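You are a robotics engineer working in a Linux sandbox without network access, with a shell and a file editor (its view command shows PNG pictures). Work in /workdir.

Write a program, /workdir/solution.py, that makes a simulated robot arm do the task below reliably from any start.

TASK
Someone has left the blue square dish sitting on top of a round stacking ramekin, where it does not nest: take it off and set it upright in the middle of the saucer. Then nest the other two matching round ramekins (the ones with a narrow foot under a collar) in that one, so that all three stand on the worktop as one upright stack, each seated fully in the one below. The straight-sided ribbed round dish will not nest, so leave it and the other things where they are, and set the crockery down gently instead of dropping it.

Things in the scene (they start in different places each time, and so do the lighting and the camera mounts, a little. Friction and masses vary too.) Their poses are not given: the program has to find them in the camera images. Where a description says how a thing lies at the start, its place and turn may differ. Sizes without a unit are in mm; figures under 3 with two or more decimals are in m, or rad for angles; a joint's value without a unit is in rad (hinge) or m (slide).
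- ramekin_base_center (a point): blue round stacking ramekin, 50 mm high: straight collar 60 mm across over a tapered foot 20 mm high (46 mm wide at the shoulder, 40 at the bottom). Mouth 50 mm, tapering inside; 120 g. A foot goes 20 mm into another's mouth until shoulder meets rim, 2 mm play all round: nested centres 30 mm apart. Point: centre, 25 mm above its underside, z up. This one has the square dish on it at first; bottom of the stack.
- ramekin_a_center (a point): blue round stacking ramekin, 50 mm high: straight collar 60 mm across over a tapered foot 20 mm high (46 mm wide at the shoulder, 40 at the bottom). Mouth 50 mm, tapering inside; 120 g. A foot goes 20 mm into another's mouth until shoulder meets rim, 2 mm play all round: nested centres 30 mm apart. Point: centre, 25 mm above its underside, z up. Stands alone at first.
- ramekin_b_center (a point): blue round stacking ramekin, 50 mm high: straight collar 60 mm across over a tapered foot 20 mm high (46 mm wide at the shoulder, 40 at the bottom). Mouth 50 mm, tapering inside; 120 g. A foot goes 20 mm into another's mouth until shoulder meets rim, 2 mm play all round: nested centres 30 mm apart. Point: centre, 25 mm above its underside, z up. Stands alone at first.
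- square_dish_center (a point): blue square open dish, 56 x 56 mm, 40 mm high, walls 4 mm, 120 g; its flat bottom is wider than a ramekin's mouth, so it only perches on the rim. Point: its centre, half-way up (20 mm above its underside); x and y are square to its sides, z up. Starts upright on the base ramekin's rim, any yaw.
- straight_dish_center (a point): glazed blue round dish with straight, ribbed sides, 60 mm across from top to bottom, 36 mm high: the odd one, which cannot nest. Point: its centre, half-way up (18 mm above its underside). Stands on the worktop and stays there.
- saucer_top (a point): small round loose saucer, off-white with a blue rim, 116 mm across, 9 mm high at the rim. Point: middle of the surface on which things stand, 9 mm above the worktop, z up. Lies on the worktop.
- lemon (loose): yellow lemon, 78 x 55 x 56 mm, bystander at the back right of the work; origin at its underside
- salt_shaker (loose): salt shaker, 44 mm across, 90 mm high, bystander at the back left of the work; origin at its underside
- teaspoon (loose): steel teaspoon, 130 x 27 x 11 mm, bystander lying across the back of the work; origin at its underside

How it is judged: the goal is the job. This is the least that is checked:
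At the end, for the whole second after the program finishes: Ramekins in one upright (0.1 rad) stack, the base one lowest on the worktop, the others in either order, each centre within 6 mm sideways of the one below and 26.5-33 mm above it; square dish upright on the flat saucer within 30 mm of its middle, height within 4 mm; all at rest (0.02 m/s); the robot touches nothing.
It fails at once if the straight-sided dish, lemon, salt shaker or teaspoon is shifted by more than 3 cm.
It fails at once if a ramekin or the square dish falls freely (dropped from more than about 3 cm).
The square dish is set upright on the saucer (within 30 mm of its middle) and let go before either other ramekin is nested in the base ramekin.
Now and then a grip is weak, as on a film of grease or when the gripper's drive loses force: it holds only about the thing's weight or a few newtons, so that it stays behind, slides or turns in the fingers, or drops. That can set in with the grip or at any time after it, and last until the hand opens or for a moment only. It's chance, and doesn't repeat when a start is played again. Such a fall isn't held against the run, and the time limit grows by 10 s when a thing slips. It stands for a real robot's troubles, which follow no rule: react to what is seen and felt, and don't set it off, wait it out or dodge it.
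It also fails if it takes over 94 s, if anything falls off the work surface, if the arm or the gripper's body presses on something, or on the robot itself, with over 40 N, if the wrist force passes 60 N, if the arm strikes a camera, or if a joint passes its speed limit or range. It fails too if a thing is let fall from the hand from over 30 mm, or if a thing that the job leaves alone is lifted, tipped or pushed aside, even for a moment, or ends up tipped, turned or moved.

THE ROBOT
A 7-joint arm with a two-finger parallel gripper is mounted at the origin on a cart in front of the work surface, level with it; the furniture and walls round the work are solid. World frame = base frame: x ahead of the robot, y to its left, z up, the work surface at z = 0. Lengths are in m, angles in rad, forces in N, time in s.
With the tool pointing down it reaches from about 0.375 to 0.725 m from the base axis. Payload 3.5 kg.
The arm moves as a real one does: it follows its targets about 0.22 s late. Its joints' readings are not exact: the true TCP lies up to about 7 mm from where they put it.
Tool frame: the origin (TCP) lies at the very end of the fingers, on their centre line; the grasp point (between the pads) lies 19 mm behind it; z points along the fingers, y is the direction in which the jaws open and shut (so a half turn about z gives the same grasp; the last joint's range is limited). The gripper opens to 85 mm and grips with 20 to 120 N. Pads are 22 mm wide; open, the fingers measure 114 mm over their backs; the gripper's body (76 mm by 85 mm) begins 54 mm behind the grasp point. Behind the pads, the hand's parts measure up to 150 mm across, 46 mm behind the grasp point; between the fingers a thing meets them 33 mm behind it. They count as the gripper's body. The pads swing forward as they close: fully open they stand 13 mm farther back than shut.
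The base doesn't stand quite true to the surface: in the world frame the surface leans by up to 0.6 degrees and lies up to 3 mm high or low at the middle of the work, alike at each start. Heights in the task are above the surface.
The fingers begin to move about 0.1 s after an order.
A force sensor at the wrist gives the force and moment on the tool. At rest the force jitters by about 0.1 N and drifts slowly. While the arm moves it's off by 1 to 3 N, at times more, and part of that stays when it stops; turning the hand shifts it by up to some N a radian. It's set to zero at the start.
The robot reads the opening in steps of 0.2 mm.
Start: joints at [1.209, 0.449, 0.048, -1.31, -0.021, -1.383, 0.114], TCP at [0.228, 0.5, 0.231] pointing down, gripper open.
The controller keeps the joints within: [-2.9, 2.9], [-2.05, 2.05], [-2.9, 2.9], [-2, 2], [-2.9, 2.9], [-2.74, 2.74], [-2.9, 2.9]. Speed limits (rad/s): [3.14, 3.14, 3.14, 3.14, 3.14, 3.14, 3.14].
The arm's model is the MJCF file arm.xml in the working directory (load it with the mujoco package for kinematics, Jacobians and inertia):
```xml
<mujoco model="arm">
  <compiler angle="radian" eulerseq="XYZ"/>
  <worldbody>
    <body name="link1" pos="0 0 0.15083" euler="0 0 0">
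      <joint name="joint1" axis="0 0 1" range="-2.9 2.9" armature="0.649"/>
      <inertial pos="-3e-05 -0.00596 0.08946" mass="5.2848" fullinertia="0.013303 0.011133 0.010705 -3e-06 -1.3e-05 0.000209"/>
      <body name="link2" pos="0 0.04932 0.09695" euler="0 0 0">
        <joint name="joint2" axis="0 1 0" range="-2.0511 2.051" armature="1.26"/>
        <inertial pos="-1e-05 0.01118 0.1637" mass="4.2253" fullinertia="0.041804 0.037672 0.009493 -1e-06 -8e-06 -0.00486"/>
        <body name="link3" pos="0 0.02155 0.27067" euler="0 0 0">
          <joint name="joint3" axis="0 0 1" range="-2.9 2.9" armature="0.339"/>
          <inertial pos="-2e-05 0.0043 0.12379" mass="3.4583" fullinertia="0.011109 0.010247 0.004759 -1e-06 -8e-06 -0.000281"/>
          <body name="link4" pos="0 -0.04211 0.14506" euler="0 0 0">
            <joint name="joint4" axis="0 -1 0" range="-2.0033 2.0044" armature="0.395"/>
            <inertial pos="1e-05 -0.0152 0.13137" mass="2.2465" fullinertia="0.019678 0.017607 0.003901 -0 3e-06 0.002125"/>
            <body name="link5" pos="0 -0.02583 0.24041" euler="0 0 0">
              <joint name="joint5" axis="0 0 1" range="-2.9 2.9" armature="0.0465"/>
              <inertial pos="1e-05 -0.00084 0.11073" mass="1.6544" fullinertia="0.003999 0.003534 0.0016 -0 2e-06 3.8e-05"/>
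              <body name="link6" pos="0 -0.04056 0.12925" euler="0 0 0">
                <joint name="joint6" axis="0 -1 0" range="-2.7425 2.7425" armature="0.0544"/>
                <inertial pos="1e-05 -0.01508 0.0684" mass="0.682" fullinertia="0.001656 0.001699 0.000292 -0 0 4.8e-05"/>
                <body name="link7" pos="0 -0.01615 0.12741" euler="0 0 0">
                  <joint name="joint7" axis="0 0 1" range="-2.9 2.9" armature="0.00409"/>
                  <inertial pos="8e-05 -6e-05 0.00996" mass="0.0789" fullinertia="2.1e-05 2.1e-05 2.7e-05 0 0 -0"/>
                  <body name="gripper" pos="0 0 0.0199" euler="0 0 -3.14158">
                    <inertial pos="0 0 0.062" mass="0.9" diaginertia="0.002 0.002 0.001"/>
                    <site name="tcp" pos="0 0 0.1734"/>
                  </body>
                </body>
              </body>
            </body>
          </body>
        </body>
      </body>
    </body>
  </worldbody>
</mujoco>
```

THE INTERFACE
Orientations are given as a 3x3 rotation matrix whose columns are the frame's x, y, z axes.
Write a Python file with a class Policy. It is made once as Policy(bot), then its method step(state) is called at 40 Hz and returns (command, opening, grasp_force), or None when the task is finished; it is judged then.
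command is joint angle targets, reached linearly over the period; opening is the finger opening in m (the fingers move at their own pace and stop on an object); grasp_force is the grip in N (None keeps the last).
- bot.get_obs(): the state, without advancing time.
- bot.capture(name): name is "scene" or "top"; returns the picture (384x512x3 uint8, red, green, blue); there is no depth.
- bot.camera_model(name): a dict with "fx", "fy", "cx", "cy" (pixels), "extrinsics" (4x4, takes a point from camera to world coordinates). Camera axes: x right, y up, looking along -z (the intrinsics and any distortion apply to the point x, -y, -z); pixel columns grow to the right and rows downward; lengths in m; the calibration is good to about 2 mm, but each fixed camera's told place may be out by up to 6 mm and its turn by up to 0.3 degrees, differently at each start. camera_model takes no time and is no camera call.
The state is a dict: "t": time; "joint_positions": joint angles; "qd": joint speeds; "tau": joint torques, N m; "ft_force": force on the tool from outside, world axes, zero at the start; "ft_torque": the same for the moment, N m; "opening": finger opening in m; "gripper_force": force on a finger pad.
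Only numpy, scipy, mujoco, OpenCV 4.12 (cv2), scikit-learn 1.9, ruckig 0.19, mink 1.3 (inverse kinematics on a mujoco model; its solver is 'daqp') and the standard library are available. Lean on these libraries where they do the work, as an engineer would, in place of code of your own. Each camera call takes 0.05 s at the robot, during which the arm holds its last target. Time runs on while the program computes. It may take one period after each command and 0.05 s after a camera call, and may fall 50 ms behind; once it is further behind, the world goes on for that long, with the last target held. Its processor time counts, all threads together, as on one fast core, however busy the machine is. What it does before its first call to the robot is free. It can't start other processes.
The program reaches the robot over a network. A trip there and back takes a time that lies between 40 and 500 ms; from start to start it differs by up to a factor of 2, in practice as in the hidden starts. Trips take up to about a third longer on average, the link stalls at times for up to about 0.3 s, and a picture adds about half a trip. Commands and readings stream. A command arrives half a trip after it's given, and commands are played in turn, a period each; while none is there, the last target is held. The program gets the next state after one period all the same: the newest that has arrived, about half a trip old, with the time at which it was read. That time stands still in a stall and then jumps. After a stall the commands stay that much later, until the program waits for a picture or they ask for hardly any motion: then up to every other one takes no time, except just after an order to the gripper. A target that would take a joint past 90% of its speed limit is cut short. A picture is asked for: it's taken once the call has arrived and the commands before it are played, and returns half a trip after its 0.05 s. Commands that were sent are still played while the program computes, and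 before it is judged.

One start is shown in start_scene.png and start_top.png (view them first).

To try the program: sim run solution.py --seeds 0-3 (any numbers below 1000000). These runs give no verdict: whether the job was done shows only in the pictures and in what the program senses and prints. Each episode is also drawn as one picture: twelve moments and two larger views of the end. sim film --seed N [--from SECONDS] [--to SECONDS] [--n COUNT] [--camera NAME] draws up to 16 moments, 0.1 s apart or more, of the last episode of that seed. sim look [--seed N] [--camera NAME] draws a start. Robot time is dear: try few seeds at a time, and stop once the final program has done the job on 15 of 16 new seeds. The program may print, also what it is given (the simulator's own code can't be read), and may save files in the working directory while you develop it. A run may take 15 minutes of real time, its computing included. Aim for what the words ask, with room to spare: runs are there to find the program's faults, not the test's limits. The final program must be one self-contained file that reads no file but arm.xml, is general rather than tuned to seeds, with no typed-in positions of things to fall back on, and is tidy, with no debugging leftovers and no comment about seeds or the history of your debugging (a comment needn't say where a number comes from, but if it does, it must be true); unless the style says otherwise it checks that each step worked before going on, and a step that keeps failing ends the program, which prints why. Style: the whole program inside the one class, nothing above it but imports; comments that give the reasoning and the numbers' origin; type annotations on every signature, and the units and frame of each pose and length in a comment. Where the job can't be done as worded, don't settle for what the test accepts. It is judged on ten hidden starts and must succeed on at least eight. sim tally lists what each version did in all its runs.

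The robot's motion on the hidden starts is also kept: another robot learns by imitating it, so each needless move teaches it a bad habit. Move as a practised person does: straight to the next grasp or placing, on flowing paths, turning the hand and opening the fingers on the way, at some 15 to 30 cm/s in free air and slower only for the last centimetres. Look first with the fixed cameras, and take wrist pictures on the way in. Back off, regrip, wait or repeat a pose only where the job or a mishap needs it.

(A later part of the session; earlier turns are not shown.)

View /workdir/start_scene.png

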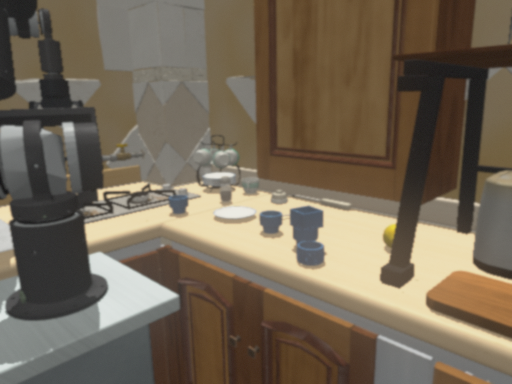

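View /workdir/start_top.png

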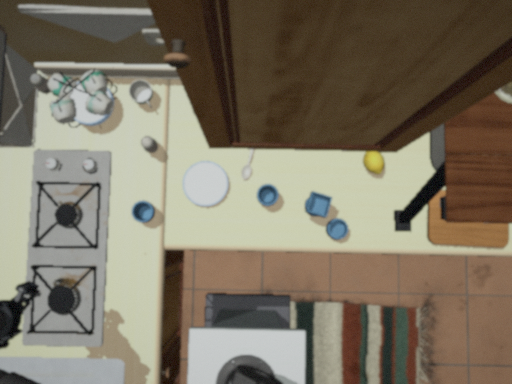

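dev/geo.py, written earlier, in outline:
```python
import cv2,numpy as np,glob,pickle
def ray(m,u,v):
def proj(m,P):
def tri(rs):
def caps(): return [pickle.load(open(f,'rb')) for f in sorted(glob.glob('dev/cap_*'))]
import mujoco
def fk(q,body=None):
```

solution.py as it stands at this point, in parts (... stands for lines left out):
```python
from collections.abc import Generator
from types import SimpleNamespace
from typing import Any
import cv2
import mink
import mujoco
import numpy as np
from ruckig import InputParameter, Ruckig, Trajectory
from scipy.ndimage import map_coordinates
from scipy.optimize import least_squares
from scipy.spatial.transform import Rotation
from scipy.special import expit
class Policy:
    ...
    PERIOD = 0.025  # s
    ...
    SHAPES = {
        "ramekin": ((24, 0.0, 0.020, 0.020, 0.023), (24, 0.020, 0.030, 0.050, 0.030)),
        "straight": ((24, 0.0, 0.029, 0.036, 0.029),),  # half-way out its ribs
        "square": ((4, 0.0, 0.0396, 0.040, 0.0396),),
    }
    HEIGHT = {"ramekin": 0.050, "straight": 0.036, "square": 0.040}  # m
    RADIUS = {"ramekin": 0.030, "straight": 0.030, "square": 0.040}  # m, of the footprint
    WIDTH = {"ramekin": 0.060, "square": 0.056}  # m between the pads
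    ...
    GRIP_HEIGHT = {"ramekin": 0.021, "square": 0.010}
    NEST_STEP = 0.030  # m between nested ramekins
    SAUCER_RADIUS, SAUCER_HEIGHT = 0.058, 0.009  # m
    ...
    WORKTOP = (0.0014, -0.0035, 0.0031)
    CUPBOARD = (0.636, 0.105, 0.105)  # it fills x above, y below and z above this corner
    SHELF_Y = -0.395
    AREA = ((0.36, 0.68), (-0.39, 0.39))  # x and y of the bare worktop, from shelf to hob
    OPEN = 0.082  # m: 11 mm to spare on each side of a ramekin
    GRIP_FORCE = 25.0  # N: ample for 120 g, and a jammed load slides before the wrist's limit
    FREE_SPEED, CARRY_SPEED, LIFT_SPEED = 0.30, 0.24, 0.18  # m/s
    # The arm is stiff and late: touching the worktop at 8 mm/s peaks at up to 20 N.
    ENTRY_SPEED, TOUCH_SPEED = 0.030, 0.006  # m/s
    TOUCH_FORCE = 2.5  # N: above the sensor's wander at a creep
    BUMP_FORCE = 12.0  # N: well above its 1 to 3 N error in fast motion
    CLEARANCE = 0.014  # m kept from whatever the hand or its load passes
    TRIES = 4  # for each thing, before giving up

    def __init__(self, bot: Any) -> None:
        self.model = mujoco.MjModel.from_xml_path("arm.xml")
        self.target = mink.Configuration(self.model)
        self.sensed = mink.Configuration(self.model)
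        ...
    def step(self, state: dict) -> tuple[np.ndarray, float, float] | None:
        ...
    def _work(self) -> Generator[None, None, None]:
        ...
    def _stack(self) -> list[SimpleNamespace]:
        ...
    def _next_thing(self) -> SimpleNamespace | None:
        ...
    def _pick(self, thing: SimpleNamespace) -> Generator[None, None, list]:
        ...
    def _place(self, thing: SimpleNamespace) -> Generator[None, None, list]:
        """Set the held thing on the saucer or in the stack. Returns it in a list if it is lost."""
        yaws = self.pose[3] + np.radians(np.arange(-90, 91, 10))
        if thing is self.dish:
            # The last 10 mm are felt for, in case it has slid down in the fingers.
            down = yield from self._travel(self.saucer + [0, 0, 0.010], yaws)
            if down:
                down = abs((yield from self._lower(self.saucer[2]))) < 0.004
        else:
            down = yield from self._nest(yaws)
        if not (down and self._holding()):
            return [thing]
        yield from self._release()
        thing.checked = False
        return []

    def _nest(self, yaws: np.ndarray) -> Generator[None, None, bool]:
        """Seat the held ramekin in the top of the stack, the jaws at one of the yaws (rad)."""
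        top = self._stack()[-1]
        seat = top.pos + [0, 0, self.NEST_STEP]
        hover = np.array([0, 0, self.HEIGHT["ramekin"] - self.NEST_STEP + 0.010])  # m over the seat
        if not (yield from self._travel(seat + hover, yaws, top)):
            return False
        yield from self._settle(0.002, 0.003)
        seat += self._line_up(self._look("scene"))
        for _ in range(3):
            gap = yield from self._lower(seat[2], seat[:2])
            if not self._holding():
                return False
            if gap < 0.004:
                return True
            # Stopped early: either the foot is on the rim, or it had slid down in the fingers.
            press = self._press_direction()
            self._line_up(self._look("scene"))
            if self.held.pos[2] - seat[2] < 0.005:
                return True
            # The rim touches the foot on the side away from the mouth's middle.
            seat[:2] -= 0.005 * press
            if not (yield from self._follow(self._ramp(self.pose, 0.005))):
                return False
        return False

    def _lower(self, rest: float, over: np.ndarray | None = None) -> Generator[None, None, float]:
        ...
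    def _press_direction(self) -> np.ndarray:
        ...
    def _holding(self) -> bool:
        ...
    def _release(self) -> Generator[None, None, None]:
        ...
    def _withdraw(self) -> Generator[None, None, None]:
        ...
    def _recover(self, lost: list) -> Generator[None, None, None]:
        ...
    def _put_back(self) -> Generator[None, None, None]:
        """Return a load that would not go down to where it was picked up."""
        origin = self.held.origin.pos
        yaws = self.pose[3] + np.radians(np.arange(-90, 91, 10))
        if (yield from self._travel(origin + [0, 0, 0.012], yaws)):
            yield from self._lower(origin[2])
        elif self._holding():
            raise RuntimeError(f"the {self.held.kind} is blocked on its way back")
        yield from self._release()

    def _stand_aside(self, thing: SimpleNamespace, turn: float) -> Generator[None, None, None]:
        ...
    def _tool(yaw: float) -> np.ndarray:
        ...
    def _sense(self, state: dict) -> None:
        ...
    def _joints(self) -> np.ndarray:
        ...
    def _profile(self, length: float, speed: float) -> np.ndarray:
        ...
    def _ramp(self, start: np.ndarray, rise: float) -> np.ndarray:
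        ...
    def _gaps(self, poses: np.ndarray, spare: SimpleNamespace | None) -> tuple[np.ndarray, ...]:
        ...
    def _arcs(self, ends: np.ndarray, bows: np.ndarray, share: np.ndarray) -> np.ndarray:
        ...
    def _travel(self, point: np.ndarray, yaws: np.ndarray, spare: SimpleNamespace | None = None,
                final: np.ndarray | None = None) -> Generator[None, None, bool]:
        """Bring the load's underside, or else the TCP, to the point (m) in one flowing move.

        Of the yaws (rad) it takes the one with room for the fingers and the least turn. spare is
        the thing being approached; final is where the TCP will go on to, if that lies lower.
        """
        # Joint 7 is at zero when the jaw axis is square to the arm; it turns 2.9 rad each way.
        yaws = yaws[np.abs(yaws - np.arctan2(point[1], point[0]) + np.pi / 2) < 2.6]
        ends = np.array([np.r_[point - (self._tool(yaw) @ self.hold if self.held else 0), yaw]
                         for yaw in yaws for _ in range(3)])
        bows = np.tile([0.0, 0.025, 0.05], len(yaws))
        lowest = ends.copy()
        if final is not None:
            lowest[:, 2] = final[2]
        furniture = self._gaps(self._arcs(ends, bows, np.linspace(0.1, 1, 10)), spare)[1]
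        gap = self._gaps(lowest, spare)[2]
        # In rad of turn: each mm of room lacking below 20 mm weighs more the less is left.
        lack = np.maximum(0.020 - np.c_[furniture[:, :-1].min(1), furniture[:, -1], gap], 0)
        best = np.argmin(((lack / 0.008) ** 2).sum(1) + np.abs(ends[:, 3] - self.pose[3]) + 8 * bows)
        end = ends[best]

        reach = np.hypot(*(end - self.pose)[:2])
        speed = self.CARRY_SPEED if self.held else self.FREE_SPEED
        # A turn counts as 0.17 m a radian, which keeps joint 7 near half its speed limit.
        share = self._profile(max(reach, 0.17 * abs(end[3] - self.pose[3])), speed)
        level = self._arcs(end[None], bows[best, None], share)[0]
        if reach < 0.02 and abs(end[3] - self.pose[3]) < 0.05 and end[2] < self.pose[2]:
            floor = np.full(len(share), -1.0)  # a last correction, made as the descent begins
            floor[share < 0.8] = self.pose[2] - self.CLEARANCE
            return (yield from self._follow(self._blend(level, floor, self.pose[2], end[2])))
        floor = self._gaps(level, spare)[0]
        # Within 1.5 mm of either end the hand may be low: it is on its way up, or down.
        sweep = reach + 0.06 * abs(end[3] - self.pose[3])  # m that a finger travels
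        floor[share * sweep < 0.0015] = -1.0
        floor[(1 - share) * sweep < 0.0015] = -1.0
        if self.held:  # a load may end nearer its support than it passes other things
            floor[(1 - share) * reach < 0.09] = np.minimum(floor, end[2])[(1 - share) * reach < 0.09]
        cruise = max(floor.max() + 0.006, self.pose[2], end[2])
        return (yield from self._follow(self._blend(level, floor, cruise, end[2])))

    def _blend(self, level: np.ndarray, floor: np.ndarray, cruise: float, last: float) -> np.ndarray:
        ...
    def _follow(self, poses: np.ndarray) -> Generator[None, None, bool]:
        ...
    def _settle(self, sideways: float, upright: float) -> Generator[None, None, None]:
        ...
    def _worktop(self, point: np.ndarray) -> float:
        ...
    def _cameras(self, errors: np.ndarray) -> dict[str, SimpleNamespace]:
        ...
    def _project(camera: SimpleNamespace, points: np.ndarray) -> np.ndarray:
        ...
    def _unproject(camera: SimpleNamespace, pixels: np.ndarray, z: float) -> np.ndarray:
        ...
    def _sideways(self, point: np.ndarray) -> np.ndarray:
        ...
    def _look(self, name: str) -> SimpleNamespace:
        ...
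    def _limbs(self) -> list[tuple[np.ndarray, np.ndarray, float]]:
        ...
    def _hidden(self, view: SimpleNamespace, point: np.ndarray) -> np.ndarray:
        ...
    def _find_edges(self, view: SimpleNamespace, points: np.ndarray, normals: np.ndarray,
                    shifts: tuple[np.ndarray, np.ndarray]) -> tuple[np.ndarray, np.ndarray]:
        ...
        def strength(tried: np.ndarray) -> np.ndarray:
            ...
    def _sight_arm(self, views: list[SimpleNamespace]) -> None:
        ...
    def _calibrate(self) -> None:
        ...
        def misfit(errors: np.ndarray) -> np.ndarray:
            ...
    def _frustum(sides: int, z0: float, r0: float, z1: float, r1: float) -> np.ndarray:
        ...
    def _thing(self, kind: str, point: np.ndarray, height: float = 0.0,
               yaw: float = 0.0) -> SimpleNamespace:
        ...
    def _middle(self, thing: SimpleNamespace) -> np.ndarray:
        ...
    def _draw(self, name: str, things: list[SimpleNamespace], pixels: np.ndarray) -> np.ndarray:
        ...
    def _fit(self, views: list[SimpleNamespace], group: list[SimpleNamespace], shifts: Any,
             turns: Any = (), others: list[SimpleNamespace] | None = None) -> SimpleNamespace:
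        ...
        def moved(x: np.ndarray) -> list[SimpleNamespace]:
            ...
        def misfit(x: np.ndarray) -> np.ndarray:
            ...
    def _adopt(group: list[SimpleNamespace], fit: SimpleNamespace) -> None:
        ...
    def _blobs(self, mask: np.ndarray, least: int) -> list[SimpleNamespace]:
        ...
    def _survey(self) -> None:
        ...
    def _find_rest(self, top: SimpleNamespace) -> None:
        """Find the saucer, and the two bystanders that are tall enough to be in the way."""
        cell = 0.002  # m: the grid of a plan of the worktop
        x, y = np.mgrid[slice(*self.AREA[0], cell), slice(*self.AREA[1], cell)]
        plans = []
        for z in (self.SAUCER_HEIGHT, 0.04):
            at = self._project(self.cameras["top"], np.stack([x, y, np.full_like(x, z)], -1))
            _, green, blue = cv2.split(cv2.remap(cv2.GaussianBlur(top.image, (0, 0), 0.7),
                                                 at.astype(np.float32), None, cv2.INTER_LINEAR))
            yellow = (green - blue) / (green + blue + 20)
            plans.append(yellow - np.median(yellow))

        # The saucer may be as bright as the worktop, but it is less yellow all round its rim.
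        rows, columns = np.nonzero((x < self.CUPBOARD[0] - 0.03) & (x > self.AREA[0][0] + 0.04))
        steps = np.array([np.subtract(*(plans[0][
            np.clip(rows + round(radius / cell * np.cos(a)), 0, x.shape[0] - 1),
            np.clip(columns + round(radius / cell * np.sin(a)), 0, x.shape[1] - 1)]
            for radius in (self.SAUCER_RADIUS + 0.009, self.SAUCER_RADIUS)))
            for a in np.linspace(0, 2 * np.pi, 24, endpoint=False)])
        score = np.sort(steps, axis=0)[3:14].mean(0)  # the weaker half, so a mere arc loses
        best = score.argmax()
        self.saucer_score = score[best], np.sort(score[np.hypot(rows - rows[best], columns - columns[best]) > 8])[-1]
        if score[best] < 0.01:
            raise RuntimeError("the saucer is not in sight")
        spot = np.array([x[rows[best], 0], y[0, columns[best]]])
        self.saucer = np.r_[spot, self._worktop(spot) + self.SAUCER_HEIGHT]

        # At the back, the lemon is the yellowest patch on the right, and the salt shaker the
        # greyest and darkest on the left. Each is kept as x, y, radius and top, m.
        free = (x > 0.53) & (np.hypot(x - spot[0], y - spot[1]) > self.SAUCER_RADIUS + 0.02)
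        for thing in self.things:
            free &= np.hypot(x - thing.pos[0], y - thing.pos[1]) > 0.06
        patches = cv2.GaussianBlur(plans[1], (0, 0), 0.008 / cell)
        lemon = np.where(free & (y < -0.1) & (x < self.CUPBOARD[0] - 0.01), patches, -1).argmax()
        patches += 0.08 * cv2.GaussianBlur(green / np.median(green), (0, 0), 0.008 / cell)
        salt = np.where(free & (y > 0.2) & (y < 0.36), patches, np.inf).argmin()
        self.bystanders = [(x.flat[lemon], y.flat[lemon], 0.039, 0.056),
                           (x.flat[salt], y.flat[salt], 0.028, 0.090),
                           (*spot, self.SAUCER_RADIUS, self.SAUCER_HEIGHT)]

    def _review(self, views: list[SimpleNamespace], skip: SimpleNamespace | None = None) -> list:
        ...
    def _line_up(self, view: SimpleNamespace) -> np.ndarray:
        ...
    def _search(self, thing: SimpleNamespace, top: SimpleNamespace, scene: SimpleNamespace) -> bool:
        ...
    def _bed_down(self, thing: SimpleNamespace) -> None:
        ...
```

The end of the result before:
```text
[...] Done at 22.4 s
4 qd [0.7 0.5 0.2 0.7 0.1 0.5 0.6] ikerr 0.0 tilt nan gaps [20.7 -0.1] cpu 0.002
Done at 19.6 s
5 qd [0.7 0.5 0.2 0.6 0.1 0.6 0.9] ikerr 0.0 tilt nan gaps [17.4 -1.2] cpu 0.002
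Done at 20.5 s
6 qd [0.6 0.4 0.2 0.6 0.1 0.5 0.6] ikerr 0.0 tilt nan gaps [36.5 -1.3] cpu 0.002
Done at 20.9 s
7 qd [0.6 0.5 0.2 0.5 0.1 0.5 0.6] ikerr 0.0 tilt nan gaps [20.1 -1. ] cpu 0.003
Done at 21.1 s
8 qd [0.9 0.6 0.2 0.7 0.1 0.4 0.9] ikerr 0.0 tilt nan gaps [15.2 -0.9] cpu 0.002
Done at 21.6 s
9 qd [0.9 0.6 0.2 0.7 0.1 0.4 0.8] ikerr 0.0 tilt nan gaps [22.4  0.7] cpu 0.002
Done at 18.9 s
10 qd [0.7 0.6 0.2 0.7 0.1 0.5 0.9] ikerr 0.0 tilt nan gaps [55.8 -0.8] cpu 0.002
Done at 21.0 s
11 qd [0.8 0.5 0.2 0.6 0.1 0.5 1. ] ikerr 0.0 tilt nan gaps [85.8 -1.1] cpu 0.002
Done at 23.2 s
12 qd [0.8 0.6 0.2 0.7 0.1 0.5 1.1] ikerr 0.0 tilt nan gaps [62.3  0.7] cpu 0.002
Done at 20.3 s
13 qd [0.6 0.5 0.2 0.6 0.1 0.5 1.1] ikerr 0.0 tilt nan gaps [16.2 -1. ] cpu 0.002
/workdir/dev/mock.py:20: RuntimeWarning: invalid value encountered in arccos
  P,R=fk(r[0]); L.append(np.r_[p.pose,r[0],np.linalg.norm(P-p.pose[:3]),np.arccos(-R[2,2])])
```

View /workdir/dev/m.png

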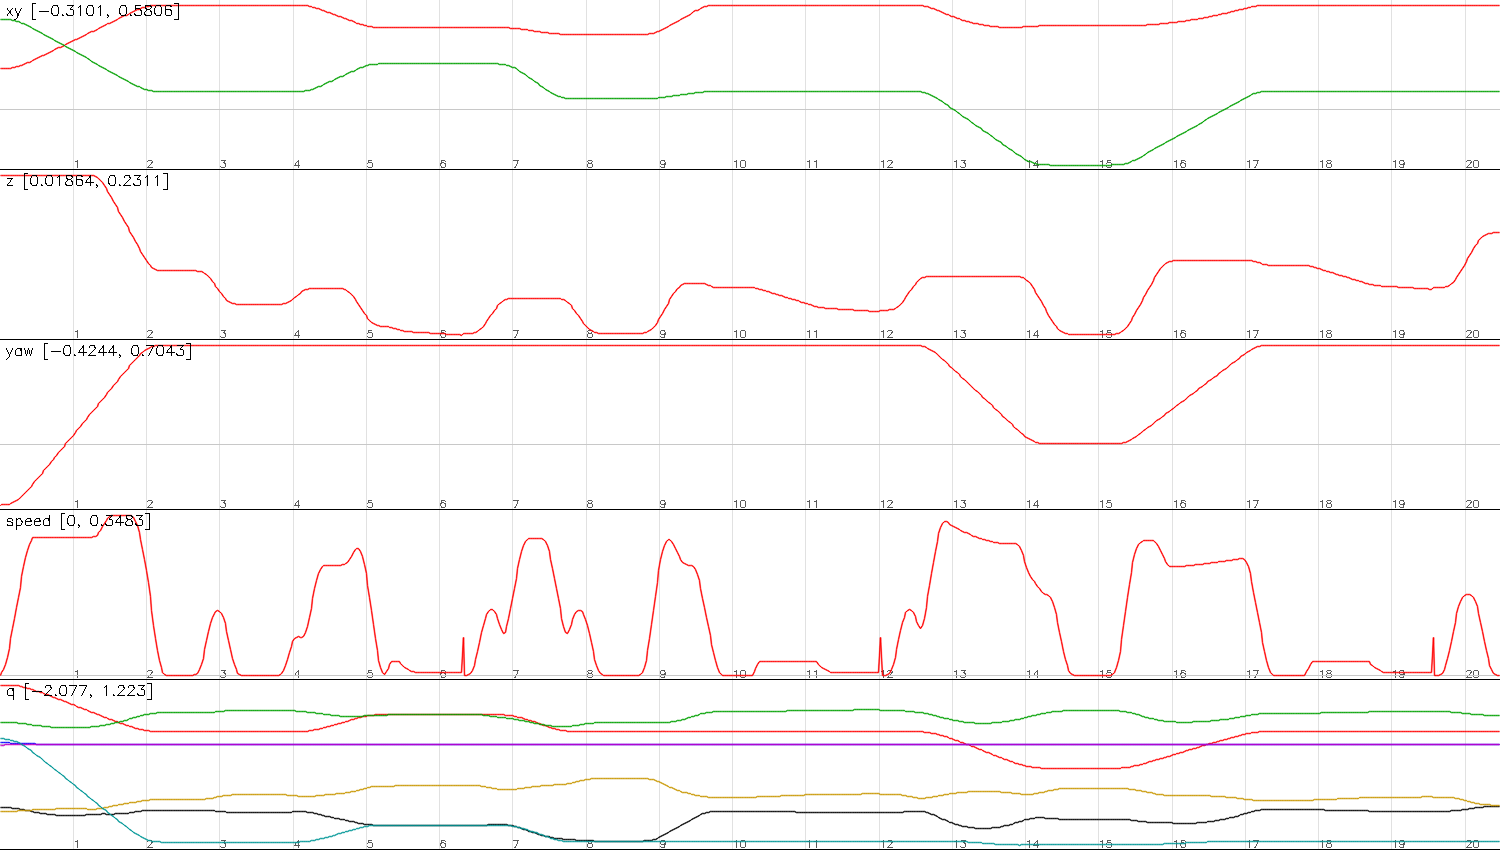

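```bash
cd /workdir; python - <<'E'
s=open('solution.py').read()
def rep(a,b,new):
    global s
    i=s.index(a); j=s.index(b,i) if b else len(s); s=s[:i]+new+s[j:]
rep("        if self.held:  # a load may end","        cruise = max","")
s=s.replace("self.NEST_STEP + 0.010])  # m over the seat","self.NEST_STEP + self.CLEARANCE])  # m")
s=s.replace("self.saucer + [0, 0, 0.010]","self.saucer + [0, 0, self.CLEARANCE]").replace("The last 10 mm are felt for","The last stretch is felt for")
s=s.replace("CLEARANCE = 0.014","CLEARANCE = 0.013").replace("origin + [0, 0, 0.012]","origin + [0, 0, self.CLEARANCE]")
s=s.replace("self.SAUCER_RADIUS, self.SAUCER_HEIGHT)]","self.SAUCER_RADIUS, self.saucer[2])]")
open('solution.py','w').write(s)
E
cat > dev/run.sh <<'E'
cd /workdir; cat solution.py dev/hook.py $2 > dev/traced.py; sim run dev/traced.py --seeds $1
E
sh dev/run.sh 1-2
```

```text
seed 1: ran (49.33 s, 1.23 s of it while the program computed)
  peaks (forces smoothed over 0.04 s; joint_speed as a share of its limit): {'wrist_N': 12.68, 'joint_speed': 0.29}
  printed:
    4.1 sight 2 [ 3.3 -3.8  0. ] at [ 402.8 -276.7  102.7] yaw -34
    5.3 sight 2 [-0.3  0.3  0. ] at [ 406.4 -280.7   59.4] yaw -34
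    9.1 lower gap -0.2 [-0.7  0.3  4.7] [ 1.  -0.2] hold [ 0.1  0.  10.3]
    11.7 sight 2 [0.3 0.4 0. ] at [491.9 313.5  22.1] yaw -44
    11.7   fit ['top'] ['ram']  [1.  1.7 0. ] mis 0.012 grip 9.4
    11.7   fit ['scene'] ['squ']  [-3.   2.5 -0.3] mis 0.020 grip 7.5
    12.2 s: lost track of the ramekin
    13.8 lower gap 0.1 [-0.4  0.4  4.5] [ 0.6 -0.8] hold [ 1.9  0.  21.6]
    14.4   fit ['scene'] ['ram']  [-3.   2.   0.9] mis 0.022 grip 4.3
    14.4   fit ['scene'] ['ram']  [ -0.4   0.5 -30. ] mis 0.026 grip 5.3
    14.4   fit ['top', 'scene'] ['ram']  [ -1.6  -2.2 -32.2] mis 0.024 grip 1.9
    14.4   fit ['top', 'scene'] ['ram']  [ -4.   -0.2 -33.4] mis 0.069 grip 0.4
    14.4   fit ['top', 'scene'] ['ram']  [  0.5  -0.6 -37.4] mis 0.017 grip 0.2
    16.4   fit ['scene'] ['ram']  [-2.5  1.6  1.1] mis 0.016 grip 6.8
    16.4   fit ['scene'] ['ram']  [ -0.4   0.5 -29.9] mis 0.024 grip 6.9
    16.4   fit ['top', 'scene'] ['ram']  [ 0.  -0.1  0.7] mis 0.012 grip 4.6
    16.4   fit ['top', 'scene'] ['ram']  [ -2.2  -1.9 -31.7] mis 0.022 grip 1.4
    16.4   fit ['top', 'scene'] ['ram']  [ -4.   -0.1 -33.4] mis 0.067 grip 1.1
    16.4   fit ['top', 'scene'] ['ram']  [  0.7  -0.5 -37.1] mis 0.016 grip 0.2
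    18.7 sight 2 [ 0.1 -0.   0. ] at [488.9 317.8  22.2] yaw -44
    18.7   fit ['top'] ['ram']  [-0.  0.  0.] mis 0.011 grip 9.4
    18.7   fit ['scene'] ['squ']  [-2.8  2.4 -0.3] mis 0.021 grip 7.5
    19.3 s: lost track of the ramekin
    20.9 lower gap 0.1 [-0.5  0.   4.9] [0.8 0.6] hold [-0.4  0.  21.7]
    21.4   fit ['scene'] ['ram']  [-3.2  2.   1.1] mis 0.018 grip 4.2
    21.4   fit ['scene'] ['ram']  [ -0.4   0.6 -30. ] mis 0.027 grip 5.3
    21.4   fit ['top', 'scene'] ['ram']  [ 6.3 12.7  1.8] mis 0.013 grip 0.0
    21.4   fit ['top', 'scene'] ['ram']  [ -1.1  -0.9 -32.9] mis 0.021 grip 1.4
    21.4   fit ['top', 'scene'] ['ram']  [ -4.   -0.2 -33.4] mis 0.068 grip 0.5
    21.4   fit ['top', 'scene'] ['ram']  [  0.7  -0.5 -37.1] mis 0.017 grip 0.2
    21.4   fit ['top', 'scene'] ['ram']  [ 4.9 17.9  2.1] mis 0.026 grip 0.0
    21.4   fit ['top', 'scene'] ['ram']  [ 6.7 12.9  0.5] mis 0.035 grip 0.0
    21.4   fit ['top', 'scene'] ['ram']  [ 6.7 12.9  0.5] mis 0.036 grip 0.0
    21.4   fit ['top', 'scene'] ['ram']  [ 9.9 11.6  1.5] mis 0.035 grip 0.0
    21.4   fit ['top', 'scene'] ['ram']  [ 9.9 13.9  1.8] mis 0.026 grip 0.1
    21.4   fit ['top', 'scene'] ['ram']  [10.7 18.2 -0.2] mis 0.032 grip 0.1
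    21.4   fit ['top', 'scene'] ['ram']  [ 7.2 19.   1.4] mis 0.022 grip 0.1
    21.4   fit ['top', 'scene'] ['ram']  [ 8.4 18.2  1.4] mis 0.020 grip 0.1
    21.4   fit ['top', 'scene'] ['ram']  [10.1 19.   1.6] mis 0.068 grip 0.0
    23.7   fit ['scene'] ['ram']  [-2.   1.3  1.4] mis 0.018 grip 6.8
    23.7   fit ['scene'] ['ram']  [ -0.1   0.1 -30. ] mis 0.021 grip 6.4
    23.7   fit ['top', 'scene'] ['ram']  [ 0.2 -0.1  0.9] mis 0.013 grip 4.6
    23.7   fit ['top', 'scene'] ['ram']  [ -2.   -2.  -31.8] mis 0.023 grip 1.5
    23.7   fit ['top', 'scene'] ['ram']  [ -4.1  -0.5 -33. ] mis 0.067 grip 0.4
    23.7   fit ['top', 'scene'] ['ram']  [  0.7  -0.6 -37. ] mis 0.016 grip 0.3
    25.9 sight 2 [ 0.1 -0.   0. ] at [486.8 320.5  22.1] yaw -44
    25.9   fit ['top'] ['ram']  [-0. -0.  0.] mis 0.011 grip 9.4
    25.9   fit ['scene'] ['squ']  [-2.8  2.4 -0.3] mis 0.021 grip 7.5
    26.5 s: lost track of the ramekin
    28.7 lower gap -4.0 [-0.4  0.1 -0.3] [ 1.  -0.3] hold [-0.5  0.  21.7]
    29.2   fit ['scene'] ['ram']  [-2.9  1.9  1.3] mis 0.023 grip 3.9
    29.2   fit ['scene'] ['ram']  [ -0.1   0.1 -30. ] mis 0.023 grip 2.8
    29.2   fit ['top', 'scene'] ['ram']  [ 5.1 12.3  2.3] mis 0.019 grip 0.0
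    29.2   fit ['top', 'scene'] ['ram']  [ -1.2  -1.  -32.7] mis 0.021 grip 1.6
    29.2   fit ['top', 'scene'] ['ram']  [ -4.   -0.3 -33.4] mis 0.068 grip 0.4
    29.2   fit ['top', 'scene'] ['ram']  [  0.7  -0.6 -37.1] mis 0.017 grip 0.3
    29.2   fit ['top', 'scene'] ['ram']  [ 0.7 17.8  2.7] mis 0.037 grip 0.0
    29.2   fit ['top', 'scene'] ['ram']  [ 4.9 11.3  1.3] mis 0.036 grip 0.0
    29.2   fit ['top', 'scene'] ['ram']  [ 4.8 11.1  1.5] mis 0.036 grip 0.0
    29.2   fit ['top', 'scene'] ['ram']  [ 8.2 10.   2.3] mis 0.038 grip 0.0
    29.2   fit ['top', 'scene'] ['ram']  [ 8.6 12.5  2.7] mis 0.024 grip 0.1
    29.2   fit ['top', 'scene'] ['ram']  [ 8.  16.2  1.4] mis 0.034 grip 0.1
    29.2   fit ['top', 'scene'] ['ram']  [ 2.7 20.2  1.9] mis 0.034 grip 0.0
    29.2   fit ['top', 'scene'] ['ram']  [ 5.7 16.6  2.6] mis 0.025 grip 0.1
    29.2   fit ['top', 'scene'] ['ram']  [13.3 24.2  0.6] mis 0.074 grip 0.0
    31.5   fit ['scene'] ['ram']  [-1.7  1.1  1.6] mis 0.019 grip 6.8
    33.7 sight 2 [ 0. -0.  0.] at [485.  321.6  22.1] yaw -44
    33.7   fit ['top'] ['ram']  [-0.  0.  0.] mis 0.012 grip 9.4
    33.7   fit ['scene'] ['squ']  [-2.7  2.4 -0.4] mis 0.021 grip 7.5
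    37.1   fit ['scene'] ['ram'] HELD [-2.   2.6  0.2] mis 0.021 grip 5.5
    37.1   fit ['scene'] ['ram']  [-0.2  0.3  0. ] mis 0.026 grip 27.7
    37.9 lower gap 19.5 [-0.1  0.5  5.8] [1. 0.] hold [-0.2 -3.2 21.5]
    38.1   fit ['scene'] ['ram'] HELD [ 0.4 -0.6  2.3] mis 0.015 grip 2.2
    38.1   fit ['scene'] ['ram']  [ 0.3 -0.4  0. ] mis 0.020 grip 26.8
    40.0 lower gap -0.0 [-0.3  0.1  4.8] [-0.8 -0.6] hold [-0.2 -3.2 21.5]
    42.9 sight 2 [0.1 0.  0. ] at [494.9 -33.6  21. ] yaw -44
    42.9   fit ['top'] ['ram', 'ram']  [ 2.6 -0.6  0. ] mis 0.038 grip 10.1
    42.9   fit ['scene'] ['squ']  [-1.7  1.4  0.6] mis 0.016 grip 3.2
    42.9   fit ['scene'] ['ram']  [-0.3  0.4 -0.4] mis 0.032 grip 7.9
    44.9   fit ['scene'] ['ram'] HELD [-0.5  0.7  0.1] mis 0.019 grip 10.6
    44.9   fit ['scene'] ['ram', 'ram']  [-1.3  1.7  0. ] mis 0.017 grip 34.4
    46.7 lower gap 0.5 [-0.1  0.1  3.4] [ 0. -1.] hold [ 0.  -0.9 21.5]
    47.9   fit ['scene'] ['squ']  [-2.7  2.4 -0.3] mis 0.018 grip 7.5
    47.9   fit ['scene'] ['ram']  [-1.3  1.7  0.2] mis 0.048 grip 0.9
    47.9   fit ['scene'] ['ram']  [ 0.  -0.  -1.9] mis 0.025 grip 14.1
    Done at 47.9 s
    id 404638
seed 2: ran (22.59 s, 0.1 s of it while the program computed)
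  peaks (forces smoothed over 0.04 s; joint_speed as a share of its limit): {'wrist_N': 15.39, 'joint_speed': 0.29}
  printed:
    3.6 sight 2 [-0.9 -6.5  0. ] at [ 543.7 -101.7  102.9] yaw 7
    4.8 sight 2 [0.6 0.5 0. ] at [ 542.9 -109.1   59.5] yaw 7
    7.5 lower gap -0.3 [0.4 0.4 4.3] [-1.  -0.1] hold [ 0.9  0.  10.4]
    10.3 sight 2 [0.6 0.4 0. ] at [476.3  -8.1  21.1] yaw 7
    10.3   fit ['top'] ['ram']  [1.9 0.9 0. ] mis 0.007 grip 8.8
    10.3   fit ['scene'] ['squ']  [ 0.5 -0.7 -0.7] mis 0.024 grip 20.5
    11.9   fit ['scene'] ['ram'] HELD [-1.1  1.2 -0.4] mis 0.044 grip 4.0
    11.9   fit ['scene'] ['ram']  [-0.3  0.4  0. ] mis 0.028 grip 12.5
    13.7 lower gap 0.6 [0.1 0.4 4.5] [-0.5 -0.9] hold [ 2.1 -0.9 21.4]
    16.4 sight 2 [ 0.4 -0.1  0. ] at [494.6 104.3  21.5] yaw 7
    16.4   fit ['top'] ['ram', 'ram']  [ 0.7 -0.6  0. ] mis 0.005 grip 9.0
    16.4   fit ['scene'] ['squ']  [ 0.4 -0.6 -0.6] mis 0.025 grip 20.6
    16.4   fit ['scene'] ['ram']  [-0.   0.  -1.9] mis 0.025 grip 6.4
    18.2   fit ['scene'] ['ram'] HELD [-0.6  0.6 -1.6] mis 0.047 grip 4.8
    18.2   fit ['scene'] ['ram', 'ram']  [-0.6  0.7  0. ] mis 0.022 grip 19.4
    20.1 lower gap 0.1 [0.1 0.3 3.9] [-0.9 -0.5] hold [ 0.5 -0.5 21.5]
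    21.3   fit ['scene'] ['squ']  [ 0.5 -0.7 -1.3] mis 0.016 grip 20.2
    21.3   fit ['scene'] ['ram']  [ 0.4 -0.5 -0.5] mis 0.012 grip 6.6
    21.3   fit ['scene'] ['ram']  [-0.   0.  -0.8] mis 0.023 grip 0.1
    Done at 21.3 s
    id 390986
seed 1 drawn, picture: /workdir/pics/film_19_1.png
seed 2 drawn, picture: /workdir/pics/film_19_2.png
2 run
```

```bash
cd /workdir; cat > dev/pl.py <<'E'
from geo import *
import sys
C,L,T=pickle.load(open(sorted(glob.glob('dev/runs/%s_*'%sys.argv[1]))[-1],'rb'))
a,b=(float(x) for x in sys.argv[2:4]) if len(sys.argv)>2 else (0,999)
L=[l for l in L if a<=l[0]['t']<=b]
t=np.array([l[0]['t'] for l in L]); P=np.array([fk(l[0]['joint_positions'])[0] for l in L]); X=np.array([l[2][:3] for l in L])
plot(t,[('xy',np.c_[P[:,:2],X[:,:2]]),('z',np.c_[P[:,2],X[:,2]]),('errclip',np.clip(P-X,-.004,.004)),('F',[l[0]['ft_force'] for l in L]),('T',[l[0]['ft_torque'] for l in L]),('op',[l[0]['opening'] for l in L]),('gf',[l[0]['gripper_force'] for l in L]),('speed',np.r_[0,np.linalg.norm(np.diff(P,axis=0),axis=1)/np.maximum(np.diff(t),.025)])],H=150)
E
python dev/pl.py 404638 3 21
```

View /workdir/dev/m.png

View /workdir/pics/film_19_1.png

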